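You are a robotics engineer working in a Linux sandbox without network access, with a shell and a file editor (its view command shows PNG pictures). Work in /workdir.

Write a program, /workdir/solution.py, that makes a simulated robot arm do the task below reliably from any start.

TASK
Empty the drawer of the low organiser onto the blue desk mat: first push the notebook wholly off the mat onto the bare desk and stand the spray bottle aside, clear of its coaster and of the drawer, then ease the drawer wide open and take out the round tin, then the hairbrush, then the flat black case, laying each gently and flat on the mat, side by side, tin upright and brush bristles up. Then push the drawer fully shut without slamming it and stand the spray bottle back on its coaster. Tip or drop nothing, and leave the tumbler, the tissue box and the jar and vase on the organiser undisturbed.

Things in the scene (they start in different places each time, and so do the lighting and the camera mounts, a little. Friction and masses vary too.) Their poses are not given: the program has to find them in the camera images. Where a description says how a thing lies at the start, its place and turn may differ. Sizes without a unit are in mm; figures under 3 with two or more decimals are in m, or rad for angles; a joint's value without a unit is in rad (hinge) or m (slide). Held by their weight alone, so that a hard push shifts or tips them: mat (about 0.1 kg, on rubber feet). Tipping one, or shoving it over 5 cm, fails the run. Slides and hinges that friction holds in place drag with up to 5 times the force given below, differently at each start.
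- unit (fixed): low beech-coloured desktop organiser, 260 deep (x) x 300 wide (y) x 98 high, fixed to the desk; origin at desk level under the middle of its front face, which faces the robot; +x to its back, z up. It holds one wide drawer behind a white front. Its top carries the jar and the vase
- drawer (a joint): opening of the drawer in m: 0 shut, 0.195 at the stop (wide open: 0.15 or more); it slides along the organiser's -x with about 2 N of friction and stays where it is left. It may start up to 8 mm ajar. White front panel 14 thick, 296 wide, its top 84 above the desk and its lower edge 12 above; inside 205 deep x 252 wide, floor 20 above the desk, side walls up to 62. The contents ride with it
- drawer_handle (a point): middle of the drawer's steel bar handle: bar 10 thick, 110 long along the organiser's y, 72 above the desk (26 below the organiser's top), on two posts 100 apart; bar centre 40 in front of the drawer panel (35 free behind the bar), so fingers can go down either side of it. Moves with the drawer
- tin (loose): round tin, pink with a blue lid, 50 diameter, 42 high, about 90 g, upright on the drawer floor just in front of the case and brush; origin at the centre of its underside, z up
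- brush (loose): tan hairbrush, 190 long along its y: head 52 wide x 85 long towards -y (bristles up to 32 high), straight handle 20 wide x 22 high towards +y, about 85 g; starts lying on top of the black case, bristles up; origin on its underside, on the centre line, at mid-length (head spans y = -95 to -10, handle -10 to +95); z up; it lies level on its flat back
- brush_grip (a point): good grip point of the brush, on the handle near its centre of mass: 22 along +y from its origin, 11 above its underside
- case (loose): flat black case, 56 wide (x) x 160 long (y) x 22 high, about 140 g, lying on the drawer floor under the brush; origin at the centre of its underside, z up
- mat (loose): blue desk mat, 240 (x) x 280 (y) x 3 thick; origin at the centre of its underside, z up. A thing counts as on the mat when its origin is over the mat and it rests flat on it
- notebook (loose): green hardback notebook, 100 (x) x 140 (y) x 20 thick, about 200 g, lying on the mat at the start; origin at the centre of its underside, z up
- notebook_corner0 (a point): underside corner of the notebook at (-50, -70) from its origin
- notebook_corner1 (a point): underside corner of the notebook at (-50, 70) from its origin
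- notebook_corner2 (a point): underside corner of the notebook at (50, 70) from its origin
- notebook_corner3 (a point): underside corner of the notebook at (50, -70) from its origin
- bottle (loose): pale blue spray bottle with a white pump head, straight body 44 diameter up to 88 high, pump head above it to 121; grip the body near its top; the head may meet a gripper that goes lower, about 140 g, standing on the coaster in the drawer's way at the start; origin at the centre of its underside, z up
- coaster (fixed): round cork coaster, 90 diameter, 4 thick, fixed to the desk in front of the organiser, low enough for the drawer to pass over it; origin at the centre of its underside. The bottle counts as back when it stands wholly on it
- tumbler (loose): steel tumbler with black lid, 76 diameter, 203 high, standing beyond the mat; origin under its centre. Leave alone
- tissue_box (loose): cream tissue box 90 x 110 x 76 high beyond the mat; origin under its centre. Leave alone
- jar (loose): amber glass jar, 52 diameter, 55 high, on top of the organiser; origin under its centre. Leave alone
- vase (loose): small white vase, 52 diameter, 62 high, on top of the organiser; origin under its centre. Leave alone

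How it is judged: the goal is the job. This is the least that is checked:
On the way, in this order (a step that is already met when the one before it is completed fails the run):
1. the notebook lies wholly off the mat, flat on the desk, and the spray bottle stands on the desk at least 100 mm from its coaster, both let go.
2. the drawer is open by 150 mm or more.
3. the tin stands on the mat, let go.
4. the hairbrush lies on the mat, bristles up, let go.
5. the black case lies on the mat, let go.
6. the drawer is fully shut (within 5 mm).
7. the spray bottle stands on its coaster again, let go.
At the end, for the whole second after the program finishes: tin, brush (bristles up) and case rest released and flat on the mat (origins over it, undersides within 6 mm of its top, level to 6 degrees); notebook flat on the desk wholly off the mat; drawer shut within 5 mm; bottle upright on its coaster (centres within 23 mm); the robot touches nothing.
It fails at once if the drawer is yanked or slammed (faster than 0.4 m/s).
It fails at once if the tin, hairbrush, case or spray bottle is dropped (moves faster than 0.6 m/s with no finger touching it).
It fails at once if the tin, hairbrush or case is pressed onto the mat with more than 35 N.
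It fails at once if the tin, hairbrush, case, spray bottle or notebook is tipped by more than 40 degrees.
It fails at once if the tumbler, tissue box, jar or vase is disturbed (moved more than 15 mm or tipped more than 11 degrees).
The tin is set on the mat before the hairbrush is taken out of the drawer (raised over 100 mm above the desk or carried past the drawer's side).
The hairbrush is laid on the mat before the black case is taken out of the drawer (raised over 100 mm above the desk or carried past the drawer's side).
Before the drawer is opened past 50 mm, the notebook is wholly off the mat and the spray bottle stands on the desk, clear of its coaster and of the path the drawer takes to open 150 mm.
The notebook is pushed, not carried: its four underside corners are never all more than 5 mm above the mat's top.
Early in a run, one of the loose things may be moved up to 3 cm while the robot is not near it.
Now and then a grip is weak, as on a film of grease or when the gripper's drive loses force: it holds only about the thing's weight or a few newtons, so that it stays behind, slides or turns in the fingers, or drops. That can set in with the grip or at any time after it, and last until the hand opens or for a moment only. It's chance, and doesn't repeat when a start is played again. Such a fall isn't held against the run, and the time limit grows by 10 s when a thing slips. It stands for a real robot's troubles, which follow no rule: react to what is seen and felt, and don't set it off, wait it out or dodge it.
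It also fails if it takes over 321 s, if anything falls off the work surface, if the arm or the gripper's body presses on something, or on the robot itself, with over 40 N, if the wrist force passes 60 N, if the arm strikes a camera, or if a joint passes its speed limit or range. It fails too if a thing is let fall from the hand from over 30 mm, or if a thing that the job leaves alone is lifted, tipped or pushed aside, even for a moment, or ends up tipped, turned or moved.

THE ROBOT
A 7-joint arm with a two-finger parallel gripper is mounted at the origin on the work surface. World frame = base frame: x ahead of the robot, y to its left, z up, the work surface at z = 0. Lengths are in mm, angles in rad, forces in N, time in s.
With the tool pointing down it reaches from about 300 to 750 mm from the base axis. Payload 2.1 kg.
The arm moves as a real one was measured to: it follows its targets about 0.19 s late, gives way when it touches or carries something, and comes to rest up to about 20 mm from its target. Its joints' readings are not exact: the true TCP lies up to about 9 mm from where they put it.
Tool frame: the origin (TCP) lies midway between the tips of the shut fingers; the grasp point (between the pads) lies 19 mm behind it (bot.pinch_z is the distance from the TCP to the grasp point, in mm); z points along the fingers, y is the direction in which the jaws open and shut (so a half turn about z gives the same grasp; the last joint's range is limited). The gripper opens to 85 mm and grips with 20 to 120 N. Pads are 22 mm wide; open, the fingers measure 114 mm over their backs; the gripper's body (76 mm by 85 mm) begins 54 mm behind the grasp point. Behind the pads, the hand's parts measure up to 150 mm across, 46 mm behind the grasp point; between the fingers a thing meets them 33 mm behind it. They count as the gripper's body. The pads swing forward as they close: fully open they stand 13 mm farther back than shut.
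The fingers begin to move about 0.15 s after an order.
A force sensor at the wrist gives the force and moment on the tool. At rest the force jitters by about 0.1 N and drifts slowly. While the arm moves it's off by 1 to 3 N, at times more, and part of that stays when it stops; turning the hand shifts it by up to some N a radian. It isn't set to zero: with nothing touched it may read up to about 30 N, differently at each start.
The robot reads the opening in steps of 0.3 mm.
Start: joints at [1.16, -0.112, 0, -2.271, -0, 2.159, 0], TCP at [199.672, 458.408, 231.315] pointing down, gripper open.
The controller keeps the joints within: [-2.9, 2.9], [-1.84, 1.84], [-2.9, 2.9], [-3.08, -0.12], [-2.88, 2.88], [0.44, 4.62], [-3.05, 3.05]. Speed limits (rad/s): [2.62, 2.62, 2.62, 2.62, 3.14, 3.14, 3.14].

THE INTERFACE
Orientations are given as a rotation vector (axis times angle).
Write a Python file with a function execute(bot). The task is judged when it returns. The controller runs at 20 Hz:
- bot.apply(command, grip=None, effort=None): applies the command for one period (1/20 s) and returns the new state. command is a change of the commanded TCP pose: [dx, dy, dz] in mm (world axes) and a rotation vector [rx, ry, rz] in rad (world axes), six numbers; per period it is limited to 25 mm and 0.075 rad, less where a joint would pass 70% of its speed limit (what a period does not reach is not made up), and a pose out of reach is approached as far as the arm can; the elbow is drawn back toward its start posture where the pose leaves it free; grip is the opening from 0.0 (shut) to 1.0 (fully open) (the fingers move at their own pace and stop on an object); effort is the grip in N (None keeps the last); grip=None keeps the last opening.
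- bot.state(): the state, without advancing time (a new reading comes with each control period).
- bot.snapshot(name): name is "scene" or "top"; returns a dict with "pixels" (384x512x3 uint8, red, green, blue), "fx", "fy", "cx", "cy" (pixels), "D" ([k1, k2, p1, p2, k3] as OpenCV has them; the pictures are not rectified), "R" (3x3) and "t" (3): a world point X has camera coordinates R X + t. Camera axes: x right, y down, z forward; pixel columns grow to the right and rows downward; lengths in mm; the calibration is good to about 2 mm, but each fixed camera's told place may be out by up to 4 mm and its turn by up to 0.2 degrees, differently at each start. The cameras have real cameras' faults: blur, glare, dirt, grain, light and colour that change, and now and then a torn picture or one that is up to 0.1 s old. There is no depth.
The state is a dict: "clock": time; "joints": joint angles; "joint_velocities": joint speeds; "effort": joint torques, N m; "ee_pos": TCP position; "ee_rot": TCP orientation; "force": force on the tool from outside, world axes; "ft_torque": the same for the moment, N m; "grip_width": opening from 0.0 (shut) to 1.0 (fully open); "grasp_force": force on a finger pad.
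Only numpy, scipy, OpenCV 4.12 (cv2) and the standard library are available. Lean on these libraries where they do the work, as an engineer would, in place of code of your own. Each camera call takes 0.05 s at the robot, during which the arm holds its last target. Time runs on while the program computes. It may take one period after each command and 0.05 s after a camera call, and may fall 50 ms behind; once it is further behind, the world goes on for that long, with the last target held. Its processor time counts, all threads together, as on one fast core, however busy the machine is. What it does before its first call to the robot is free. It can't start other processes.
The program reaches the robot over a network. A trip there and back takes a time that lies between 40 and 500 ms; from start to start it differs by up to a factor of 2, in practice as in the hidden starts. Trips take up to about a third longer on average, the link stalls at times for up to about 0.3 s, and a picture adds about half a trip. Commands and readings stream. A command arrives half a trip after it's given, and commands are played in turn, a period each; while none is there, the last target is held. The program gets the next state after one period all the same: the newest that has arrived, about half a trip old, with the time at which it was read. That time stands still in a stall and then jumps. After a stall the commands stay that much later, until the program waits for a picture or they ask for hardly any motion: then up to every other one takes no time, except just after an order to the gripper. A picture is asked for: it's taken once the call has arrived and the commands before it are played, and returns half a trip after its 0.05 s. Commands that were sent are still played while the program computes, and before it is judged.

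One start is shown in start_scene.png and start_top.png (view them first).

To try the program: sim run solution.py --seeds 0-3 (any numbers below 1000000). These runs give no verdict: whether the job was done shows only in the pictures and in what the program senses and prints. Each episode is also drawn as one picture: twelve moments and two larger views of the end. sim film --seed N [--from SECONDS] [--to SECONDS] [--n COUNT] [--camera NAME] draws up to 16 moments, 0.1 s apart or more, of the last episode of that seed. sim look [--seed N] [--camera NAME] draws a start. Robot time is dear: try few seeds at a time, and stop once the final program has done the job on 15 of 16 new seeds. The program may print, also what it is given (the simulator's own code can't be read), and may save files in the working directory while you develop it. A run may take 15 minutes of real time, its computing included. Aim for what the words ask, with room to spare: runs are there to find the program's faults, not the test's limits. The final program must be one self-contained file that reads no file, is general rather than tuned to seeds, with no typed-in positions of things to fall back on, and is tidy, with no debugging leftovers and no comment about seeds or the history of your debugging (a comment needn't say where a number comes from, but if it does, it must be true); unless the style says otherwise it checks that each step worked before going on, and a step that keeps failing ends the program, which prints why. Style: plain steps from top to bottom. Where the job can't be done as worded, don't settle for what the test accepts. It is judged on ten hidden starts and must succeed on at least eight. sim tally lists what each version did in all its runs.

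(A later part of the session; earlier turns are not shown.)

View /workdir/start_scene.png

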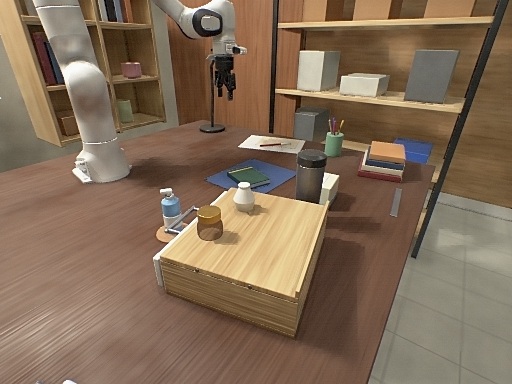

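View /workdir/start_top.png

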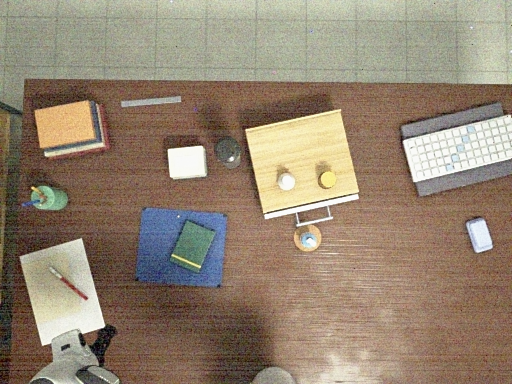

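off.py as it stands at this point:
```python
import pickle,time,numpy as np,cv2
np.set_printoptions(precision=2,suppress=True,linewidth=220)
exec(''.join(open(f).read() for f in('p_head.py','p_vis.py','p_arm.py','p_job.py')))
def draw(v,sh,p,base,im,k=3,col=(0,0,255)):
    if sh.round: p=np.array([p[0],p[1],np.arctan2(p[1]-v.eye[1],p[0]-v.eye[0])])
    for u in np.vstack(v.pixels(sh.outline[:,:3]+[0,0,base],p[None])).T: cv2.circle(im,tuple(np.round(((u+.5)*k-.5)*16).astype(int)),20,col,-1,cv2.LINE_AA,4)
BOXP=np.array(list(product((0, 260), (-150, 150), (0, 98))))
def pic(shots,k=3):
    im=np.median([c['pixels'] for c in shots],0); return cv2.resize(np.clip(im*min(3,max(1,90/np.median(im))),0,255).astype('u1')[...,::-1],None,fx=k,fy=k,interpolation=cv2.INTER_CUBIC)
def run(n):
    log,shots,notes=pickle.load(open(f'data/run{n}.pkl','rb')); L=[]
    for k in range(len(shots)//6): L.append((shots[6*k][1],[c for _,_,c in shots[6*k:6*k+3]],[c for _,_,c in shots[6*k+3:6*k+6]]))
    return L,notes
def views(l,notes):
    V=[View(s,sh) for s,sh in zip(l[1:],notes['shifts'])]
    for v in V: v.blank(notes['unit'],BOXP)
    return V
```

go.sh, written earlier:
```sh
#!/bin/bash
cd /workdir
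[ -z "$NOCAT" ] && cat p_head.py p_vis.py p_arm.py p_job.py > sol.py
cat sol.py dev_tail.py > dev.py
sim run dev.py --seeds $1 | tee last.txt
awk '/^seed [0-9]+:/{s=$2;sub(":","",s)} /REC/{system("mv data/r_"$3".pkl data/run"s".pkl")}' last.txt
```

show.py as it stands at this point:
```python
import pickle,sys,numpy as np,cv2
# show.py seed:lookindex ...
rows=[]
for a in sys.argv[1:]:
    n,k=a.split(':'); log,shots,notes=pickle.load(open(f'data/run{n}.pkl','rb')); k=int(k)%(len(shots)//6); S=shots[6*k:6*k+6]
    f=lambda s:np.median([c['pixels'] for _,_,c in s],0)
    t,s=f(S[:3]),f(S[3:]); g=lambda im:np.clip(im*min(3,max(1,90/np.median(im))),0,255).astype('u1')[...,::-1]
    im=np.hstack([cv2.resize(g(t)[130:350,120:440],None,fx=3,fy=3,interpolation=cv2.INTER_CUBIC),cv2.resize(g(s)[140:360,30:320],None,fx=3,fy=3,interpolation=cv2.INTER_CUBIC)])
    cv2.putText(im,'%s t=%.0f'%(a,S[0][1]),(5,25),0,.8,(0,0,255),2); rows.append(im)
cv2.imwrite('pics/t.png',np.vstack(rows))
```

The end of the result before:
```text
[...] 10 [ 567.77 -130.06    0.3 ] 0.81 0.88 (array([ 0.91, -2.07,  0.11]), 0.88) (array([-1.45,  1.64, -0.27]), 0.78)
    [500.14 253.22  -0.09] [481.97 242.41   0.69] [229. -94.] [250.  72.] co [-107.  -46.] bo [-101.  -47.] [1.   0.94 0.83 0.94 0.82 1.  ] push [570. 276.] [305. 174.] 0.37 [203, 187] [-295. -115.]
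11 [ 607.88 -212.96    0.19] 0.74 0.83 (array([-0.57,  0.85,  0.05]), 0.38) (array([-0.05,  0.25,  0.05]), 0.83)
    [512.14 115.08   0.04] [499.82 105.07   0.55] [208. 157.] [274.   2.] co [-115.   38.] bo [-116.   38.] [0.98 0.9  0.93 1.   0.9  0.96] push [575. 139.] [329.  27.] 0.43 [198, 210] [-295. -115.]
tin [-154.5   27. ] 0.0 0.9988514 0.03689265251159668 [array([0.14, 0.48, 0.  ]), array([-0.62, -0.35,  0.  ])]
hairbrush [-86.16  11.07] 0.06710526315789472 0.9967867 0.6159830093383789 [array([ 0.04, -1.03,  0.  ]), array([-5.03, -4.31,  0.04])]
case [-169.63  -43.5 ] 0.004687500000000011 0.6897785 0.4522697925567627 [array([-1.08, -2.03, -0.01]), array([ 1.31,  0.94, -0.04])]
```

```bash
cd /workdir; time ./go.sh 8,9,11
```

```text
seed 8: ran (181.04 s, 2.63 s of it while the program computed)
  peaks (forces smoothed over 0.04 s; joint_speed as a share of its limit): {'wrist_N': 25.58, 'joint_speed': 0.64}
  printed:
      22.8 felt [ 626.5  -163.14    0.  ] 2.2 7.7 -4.0
      27.2 shift [ 4.16 -3.23 -0.11] 0.8894889
      27.2 shift [ 0.8  -4.16  0.16] 0.58984756
      28.4 push [403.75 207.83  -0.01] [448.64 257.55   0.14] [526.53 264.86] [244.3  238.38] 0.09 [240, 216]
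      43.3 pushed [403.96 207.51  -0.01] [187.34 229.9    0.1 ] 39.13523695296183
      44.1 coaster [-112.81   12.81]
      45.0 bottle at [-119.    11.5]
      54.2 grasp 44 41.7 50.8 dF [-0.01 -0.23 -0.37] err [0.86 0.79 0.02] gave [-0.52 -0.07  0.38]
      61.4 down -0.1 [0.09 0.01] 41.7 51.1
      68.0 bottle miss 5.031152949374501
      68.9 coaster [-112.19   13.12]
      69.7 drawer [-0.75  0.  ]
      76.4 grasp 10 8.1 51.9 dF [-1.86  0.73  4.3 ] err [0.1  0.67 1.28] gave [-0.29 -0.38 -0.23]
      87.7 drawer [-191.74   -0.5 ]
      88.6 tin in drawer [-149.     37.25] 0.0 0.9864008
      96.4 grasp 50 48.2 51.7 dF [-0.18 -0.16 -0.05] err [0.46 1.15 0.25] gave [ 2.09 -1.77 -0.14]
     106.5 down 0.4 [ 0.21 -0.01] 48.2 51.7
     111.5 laid [-3.07 -4.7   0.  ]
     112.8 hairbrush in drawer [-89.49  -7.94] -0.13 0.99038225
     121.5 support 44.5626387177672
     123.9 grasp 20 18.7 50.1 dF [-0.21  0.13  1.66] err [-0.03  0.37  1.18] gave [-1.29  0.09 -0.72]
     133.4 down 3.0 [0.09 0.17] 18.7 50.3
     138.6 laid [ 1.48 -1.15  0.9 ]
     139.8 case in drawer [-166.25  -28.49] 0.01 0.7154775
     144.8 Trying to lay the case on the mat: the hand met something.
     145.6 Trying to lay the case on the mat: the hand met something.
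     150.6 case in drawer [-83.82  -3.3 ] 3.01 0.77910596
     157.7 grasp 56 54.6 55.7 dF [ 0.05 -0.05  1.28] err [ 0.79 -1.25  0.91] gave [-1.61 -1.43 -0.55]
     167.1 down -0.2 [0.03 0.01] 54.6 55.9
     172.4 laid [13.97 10.39  0.53]
     172.4 Trying to lay the case on the mat: the case lies 17 mm from its place.
     174.2 case in drawer [-165.09   28.95] -3.14 0.7578849
     179.4 Trying to lay the case on the mat: the hand met something.
     179.5 Stopped: could not lay the case on the mat: the hand met something.
     179.7 REC dd6443
seed 9: stopped at 230.88 s: the program stopped with an error, or used up its computing time (230.88 s, 3.83 s of it while the program computed)
  peaks (forces smoothed over 0.04 s; joint_speed as a share of its limit): {'wrist_N': 29.34, 'joint_speed': 0.61}
  printed:
    Traceback (most recent call last):
      File "/workdir/dev.py", line 829, in execute
        _pk.dump((r.log,r.shots,r.notes),open(f'/workdir/data/r_{k}.pkl','wb')); print('REC',k)
        ~~~~~~~~^^^^^^^^^^^^^^^^^^^^^^^^^^^^^^^^^^^^^^^^^^^^^^^^^^^^^^^^^^^^^^^
    OSError: [Errno 27] File too large
      23.0 felt [ 676.05 -170.57    0.12] 2.5 1.5 -9.3
      27.7 shift [-0.27 -8.09 -0.33] 0.7851409
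      27.7 shift [  8.04 -10.1   -0.05] 0.8309752
      29.3 push [592.45 194.81  -0.09] [598.92 186.08  -1.63] [630.73 273.53] [595.18 175.8 ] 1.22 [155, 241]
      41.6 pushed [592.31 194.82  -0.09] [557.58 123.63   1.21] -132.40254154546534
      41.6 Trying to push the notebook off the mat: the notebook is not clear of the mat.
      43.9 push [592.76 194.78  -0.09] [558.35 122.74  -1.91] [648.47  91.73] [420.19 170.28] -0.33 [177, 150]
      59.1 pushed [592.15 194.96  -0.09] [347.98 192.82  -1.89] 43.29805066707587
      60.5 coaster [-109.38  -26.88]
      61.9 bottle at [-104.25  -19.75]
      69.7 grasp 44 41.7 50.9 dF [-0.18 -0.17  0.38] err [ 0.7   1.28 -0.51] gave [ 0.13 -0.1   0.08]
      77.4 down 3.1 [-0.04 -0.05] 41.4 53.8
      84.5 bottle miss 2.0155644370746875
      85.8 coaster [-109.37  -26.88]
      87.3 drawer [-1.24  1.01]
      94.1 grasp 10 8.1 51.7 dF [-0.87  0.39  2.19] err [-0.73 -0.65  1.5 ] gave [ 1.   -0.02  0.31]
     106.0 drawer [-193.74   -0.5 ]
     107.3 tin in drawer [-150.5   55. ] 0.0 0.9999112
     114.4 grasp 50 48.2 51.5 dF [-0.54  0.12  2.27] err [ 1.69 -0.52 -0.13] gave [-0.45  1.53 -0.9 ]
     124.6 down -0.1 [0.05 0.08] 48.2 51.8
     130.4 laid [-4.47 -2.37  0.  ]
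     132.0 hairbrush in drawer [-87.91  16.19] -0.17 0.9253886
     139.9 support 44.4487988143762
     142.7 grasp 20 18.7 50.2 dF [ 0.51 -0.14 -0.13] err [0.07 0.91 0.24] gave [-1.31 -1.56 -0.31]
     151.5 down 3.6 [0.08 0.21] 18.7 50.7
     157.5 laid [ 0.64 -0.45  0.67]
     159.3 case in drawer [-86.27   9.36] -0.09 0.88156337
     166.8 grasp 56 54.6 55.0 dF [ 0.14 -0.05 -0.7 ] err [ 0.88 -0.12 -1.29] gave [ 0.33  1.46 -0.81]
     177.0 down -0.1 [0.21 0.05] 54.6 55.3
     183.4 laid [ 17.58 -17.48   1.07]
     183.4 Trying to lay the case on the mat: the case lies 25 mm from its place.
     185.8 case in drawer [-163.78   39.74] 0.0 0.42660937
     194.9 grasp 56 40.4 16.3 dF [-0.01 -4.37  6.26] err [2.33 0.89 9.55] gave [ 7.61 -6.53  8.88]
     194.9 Trying to lay the case on the mat: the fingers closed to 40 mm on a thing 56 mm wide.
     201.8 case in drawer [-156.86   41.61] 0.01 0.43528834
     212.1 grasp 56 40.7 31.0 dF [1.67 0.13 4.9 ] err [ 1.56  0.39 10.03] gave [ 7.   -1.25  8.21]
     212.1 Trying to lay the case on the mat: the fingers closed to 41 mm on a thing 56 mm wide.
     219.1 case in drawer [-148.26   40.45] -3.14 0.488589
     228.9 grasp 56 40.0 5.0 dF [ 0.11 -1.59  0.14] err [0.51 0.94 6.24] gave [ 0.57 -3.86 -6.44]
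     228.9 Trying to lay the case on the mat: the fingers closed to 40 mm on a thing 56 mm wide.
     230.8 Stopped: could not lay the case on the mat: the fingers closed to 40 mm on a thing 56 mm wide.
seed 11: stopped at 210.81 s: the program stopped with an error, or used up its computing time (210.81 s, 3.9 s of it while the program computed)
  peaks (forces smoothed over 0.04 s; joint_speed as a share of its limit): {'wrist_N': 27.22, 'joint_speed': 0.64}
  printed:
    Traceback (most recent call last):
      File "/workdir/dev.py", line 829, in execute
        _pk.dump((r.log,r.shots,r.notes),open(f'/workdir/data/r_{k}.pkl','wb')); print('REC',k)
        ~~~~~~~~^^^^^^^^^^^^^^^^^^^^^^^^^^^^^^^^^^^^^^^^^^^^^^^^^^^^^^^^^^^^^^^
    OSError: [Errno 27] File too large
      23.8 felt [ 607.88 -212.96    0.19] 2.1 7.0 -5.4
      28.1 shift [ 8.84 -4.7  -0.16] 0.45611188
      28.1 shift [ 7.22 -4.4   0.05] 0.835084
      29.4 push [520.64 109.73   0.05] [508.96 101.14   0.51] [581.79 134.62] [336.9   22.05] 0.43 [200, 211]
      44.3 pushed [521.21 110.87   0.04] [280.92  -1.29   0.48] 50.38661597873639
      45.4 coaster [-114.37   37.19]
      46.6 bottle at [-116.     37.25]
      53.8 grasp 44 41.7 50.8 dF [-0.19 -0.16  1.45] err [-0.43 -1.02 -0.66] gave [1.78 1.99 0.06]
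      61.2 down -0.8 [-0.42 -0.61] 41.7 50.9
      68.3 bottle miss 3.8078865529318913
      69.3 coaster [-113.75   37.19]
      70.4 drawer [-1.5   0.25]
      77.5 grasp 10 8.1 50.2 dF [-1.16  0.49  2.31] err [-0.33  0.12 -0.1 ] gave [ 0.   -1.58 -0.04]
      89.2 drawer [-195.75    0.  ]
      90.3 tin in drawer [-157.   -45.5] 0.0 0.9999847
      97.9 grasp 50 47.9 51.9 dF [-0.85  0.41  4.17] err [0.78 0.25 0.4 ] gave [-0.12 -1.63  0.12]
     108.2 down 0.9 [0.02 0.06] 47.9 51.8
     113.9 laid [-3.93 -7.18  0.  ]
     115.4 hairbrush in drawer [-89.01 -26.67] 0.18 0.88064843
     123.2 support 44.505795886644364
     125.4 grasp 20 19.7 4.9 dF [0.01 0.22 0.14] err [0.99 0.75 0.29] gave [-1.21 -0.98 -0.25]
     125.4 Trying to lay the hairbrush on the mat: the grip is weak.
     132.4 hairbrush in drawer [-84.93 -26.03] 0.25 0.8714505
     139.8 support 44.47778308136933
     142.0 grasp 20 19.0 47.6 dF [-0.43 -0.02  2.34] err [0.36 0.02 0.86] gave [-0.57  0.63 -0.48]
     151.7 down 3.3 [0.07 0.24] 19.0 48.5
     157.6 laid [ 7.47  1.79 -2.7 ]
     159.0 case in drawer [-96.22 -16.77] -3.06 0.5723153
     166.5 grasp 56 40.0 0.9 dF [ 0.39 -0.35  2.11] err [0.28 0.19 0.34] gave [ 3.84  0.99 -0.5 ]
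     166.5 Trying to lay the case on the mat: the fingers closed to 40 mm on a thing 56 mm wide.
     172.7 case in drawer [-165.48  -31.84] -3.13 0.6973502
     179.4 grasp 56 40.0 0.5 dF [0.01 0.41 1.26] err [ 0.12  0.87 -0.2 ] gave [ 1.62 -1.77  0.33]
     179.4 Trying to lay the case on the mat: the fingers closed to 40 mm on a thing 56 mm wide.
     185.6 case in drawer [-96.22 -16.77] -3.06 0.5912339
     192.5 grasp 56 40.0 1.0 dF [0.31 0.51 1.95] err [0.47 0.55 0.75] gave [ 1.79 -0.63 -0.85]
     192.5 Trying to lay the case on the mat: the fingers closed to 40 mm on a thing 56 mm wide.
     198.8 case in drawer [-165.71  -32.03] -3.13 0.6953247
     208.8 grasp 56 40.0 11.4 dF [ 3.68 -7.34  2.94] err [2.38 2.65 9.45] gave [ 11.64 -18.83   8.38]
     208.8 Trying to lay the case on the mat: the fingers closed to 40 mm on a thing 56 mm wide.
     210.8 Stopped: could not lay the case on the mat: the fingers closed to 40 mm on a thing 56 mm wide.
seed 8 drawn, picture: /workdir/pics/film_18_8.png
seed 9 drawn, picture: /workdir/pics/film_18_9.png
seed 11 drawn, picture: /workdir/pics/film_18_11.png
3 run
mv: cannot stat 'data/r_.pkl': No such file or directory
mv: cannot stat 'data/r_.pkl': No such file or directory

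real	8m39.947s
user	0m0.114s
sys	0m0.096s
```

```bash
cd /workdir; ls -la data/r* ; python3 -c "
from off import *
L,n=run(8); print([(i,round(l[0])) for i,l in enumerate(L)])"; python3 show.py 8:14 8:15 8:17 8:18
```

View /workdir/pics/t.png

View /workdir/pics/film_18_9.png

```text
-rw-r--r-- 1 agent agent 67108864 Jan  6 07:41 data/r_6a28a9.pkl
-rw-r--r-- 1 agent agent 67108864 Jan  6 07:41 data/r_db0ada.pkl
-rw-r--r-- 1 agent agent 29225462 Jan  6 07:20 data/run0.pkl
-rw-r--r-- 1 agent agent 65681023 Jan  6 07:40 data/run8.pkl
[(0, 0), (1, 26), (2, 27), (3, 42), (4, 43), (5, 44), (6, 67), (7, 68), (8, 69), (9, 87), (10, 88), (11, 111), (12, 112), (13, 138), (14, 139), (15, 150), (16, 172), (17, 173)]
```

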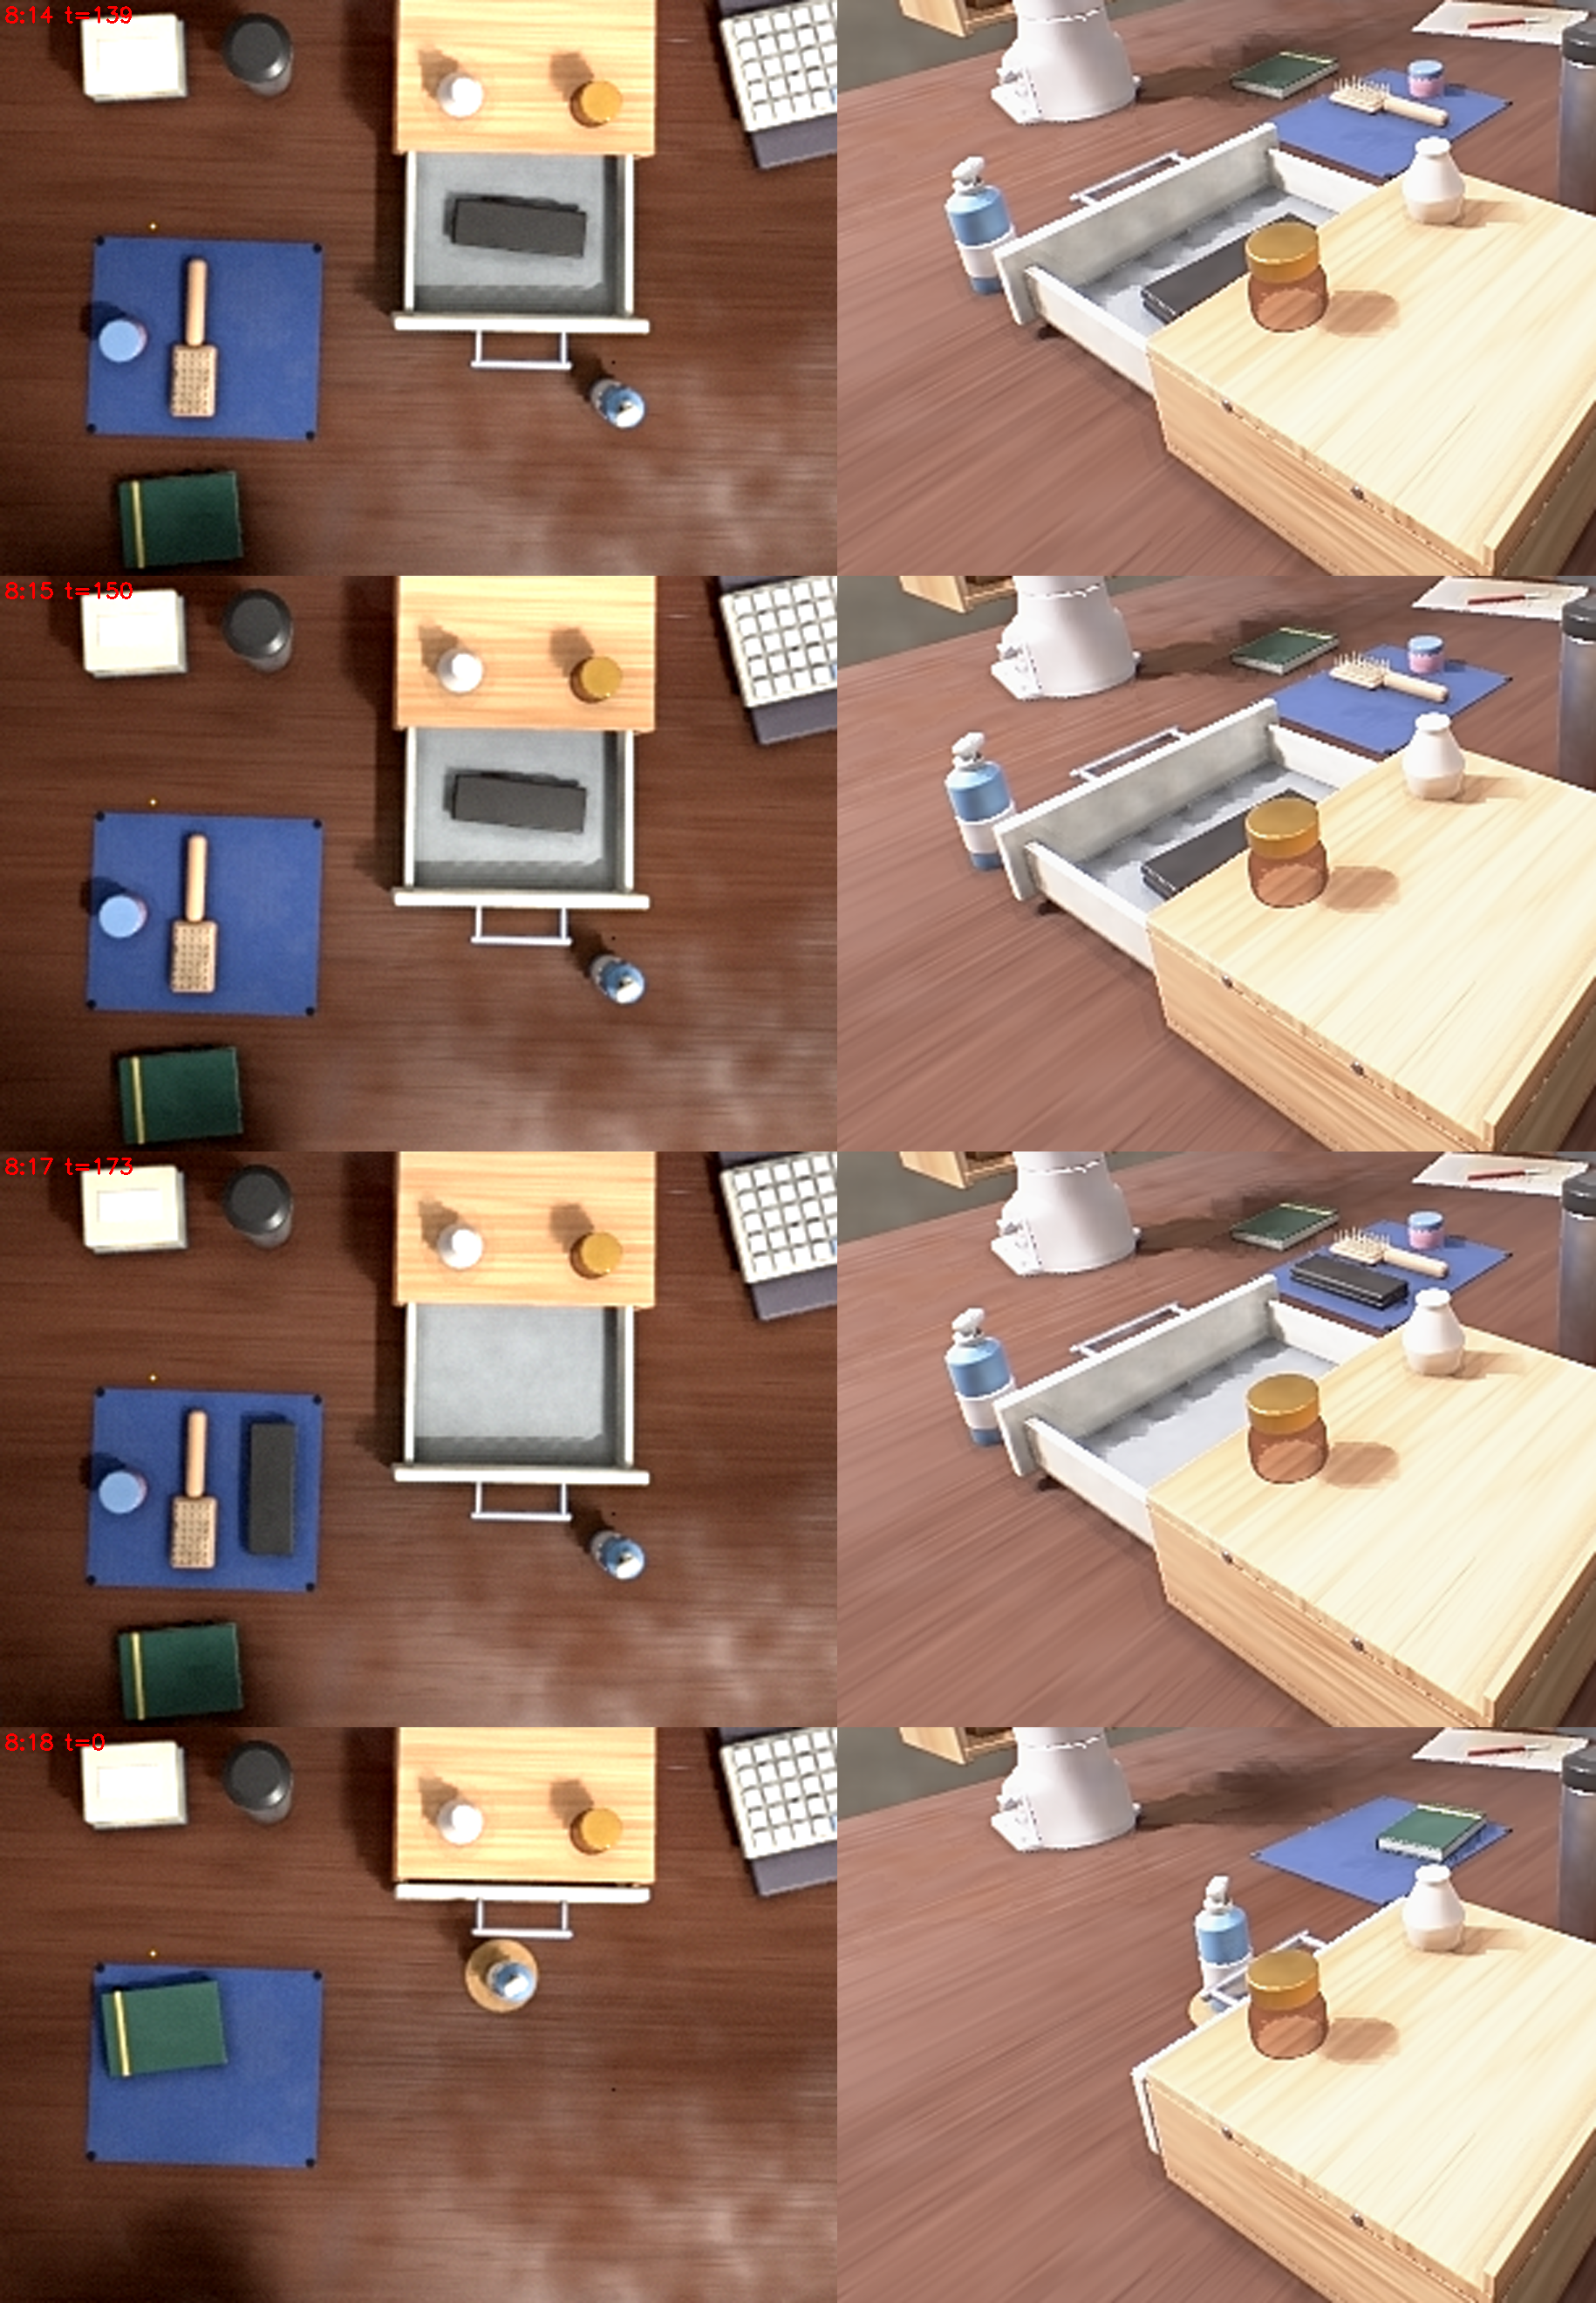

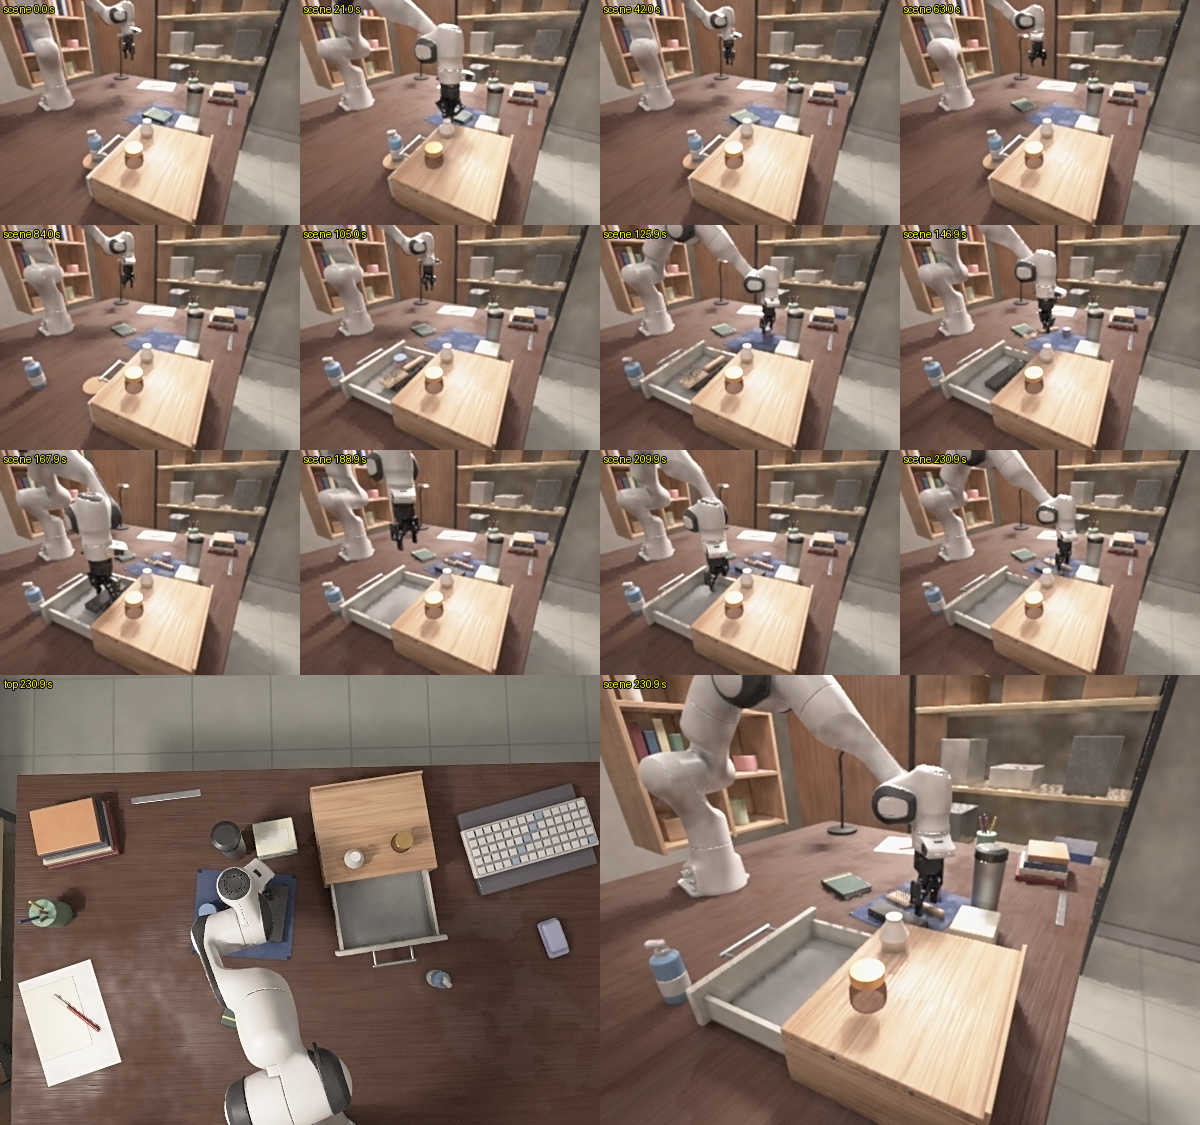

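```bash
cd /workdir; python3 - <<'E'
import pickle,numpy as np,cv2,os
def save(n,log,shots,notes):
    shots=[(a,t,dict(c,pixels=cv2.imencode('.jpg',c['pixels'],[cv2.IMWRITE_JPEG_QUALITY,99,cv2.IMWRITE_JPEG_SAMPLING_FACTOR,cv2.IMWRITE_JPEG_SAMPLING_FACTOR_444])[1])) for a,t,c in shots]
    pickle.dump((log,shots,notes),open(f'data/run{n}.pkl','wb'))
def rot(y): return np.array([[np.cos(y),-np.sin(y)],[np.sin(y),np.cos(y)]])
for n,k,u,f,sh in((9,'db0ada',(676.05,-170.57,.12),(1.5,-9.3),[(-.27+.43,-8.09),(8.04,-10.1)]),(11,'6a28a9',(607.88,-212.96,.187),(7,-5.4),[(9.0,-4.7),(7.2,-4.4)])):
    U=pickle._Unpickler(open(f'data/r_{k}.pkl','rb'))
    try: U.load()
    except Exception as e: pass
    shots=[v for v in U.memo.values() if isinstance(v,tuple) and len(v)==3 and isinstance(v[0],str) and isinstance(v[2],dict) and 'pixels' in v[2]]
    log=[v for v in U.memo.values() if isinstance(v,list) and len(v)>1000][0]
    print(n,len(shots),len(log),shots[0][2]['t'],[round(s[1]) for s in shots[::6]])
    save(n,log,shots,dict(unit=np.r_[u[:2]+rot(u[2])@f,u[2]],shifts=np.array(sh))); os.remove(f'data/r_{k}.pkl')
for n in (0,8): save(n,*pickle.load(open(f'data/run{n}.pkl','rb')))
s=open('dev_tail.py').read()
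s=s.replace("    _pk.dump(","    r.shots=[(a,t,dict(c,pixels=cv2.imencode('.jpg',c['pixels'],[cv2.IMWRITE_JPEG_QUALITY,98,cv2.IMWRITE_JPEG_SAMPLING_FACTOR,cv2.IMWRITE_JPEG_SAMPLING_FACTOR_444])[1])) for a,t,c in r.shots]\n    _pk.dump(")
open('dev_tail.py','w').write(s)
for f in('off.py','show.py'):
    s=open(f).read()
    s=s.replace("pickle.load(open(f'data/run{n}.pkl','rb'));","pickle.load(open(f'data/run{n}.pkl','rb')); shots=[(a_,t,dict(c,pixels=cv2.imdecode(c['pixels'],1))) for a_,t,c in shots];")
    open(f,'w').write(s)
E
python3 show.py 11:10 11:15 9:15 9:17
```

View /workdir/pics/t.png

```text
9 109 3946 [  61.7805344   626.81808863 1354.99235041] [0, 27, 28, 40, 42, 58, 59, 61, 83, 85, 86, 105, 106, 129, 131, 156, 158, 182, 184]
11 109 3685 [  65.1360224   620.31256758 1363.4014545 ] [0, 27, 28, 43, 44, 46, 67, 68, 70, 88, 89, 113, 114, 131, 157, 158, 172, 184, 197]
```

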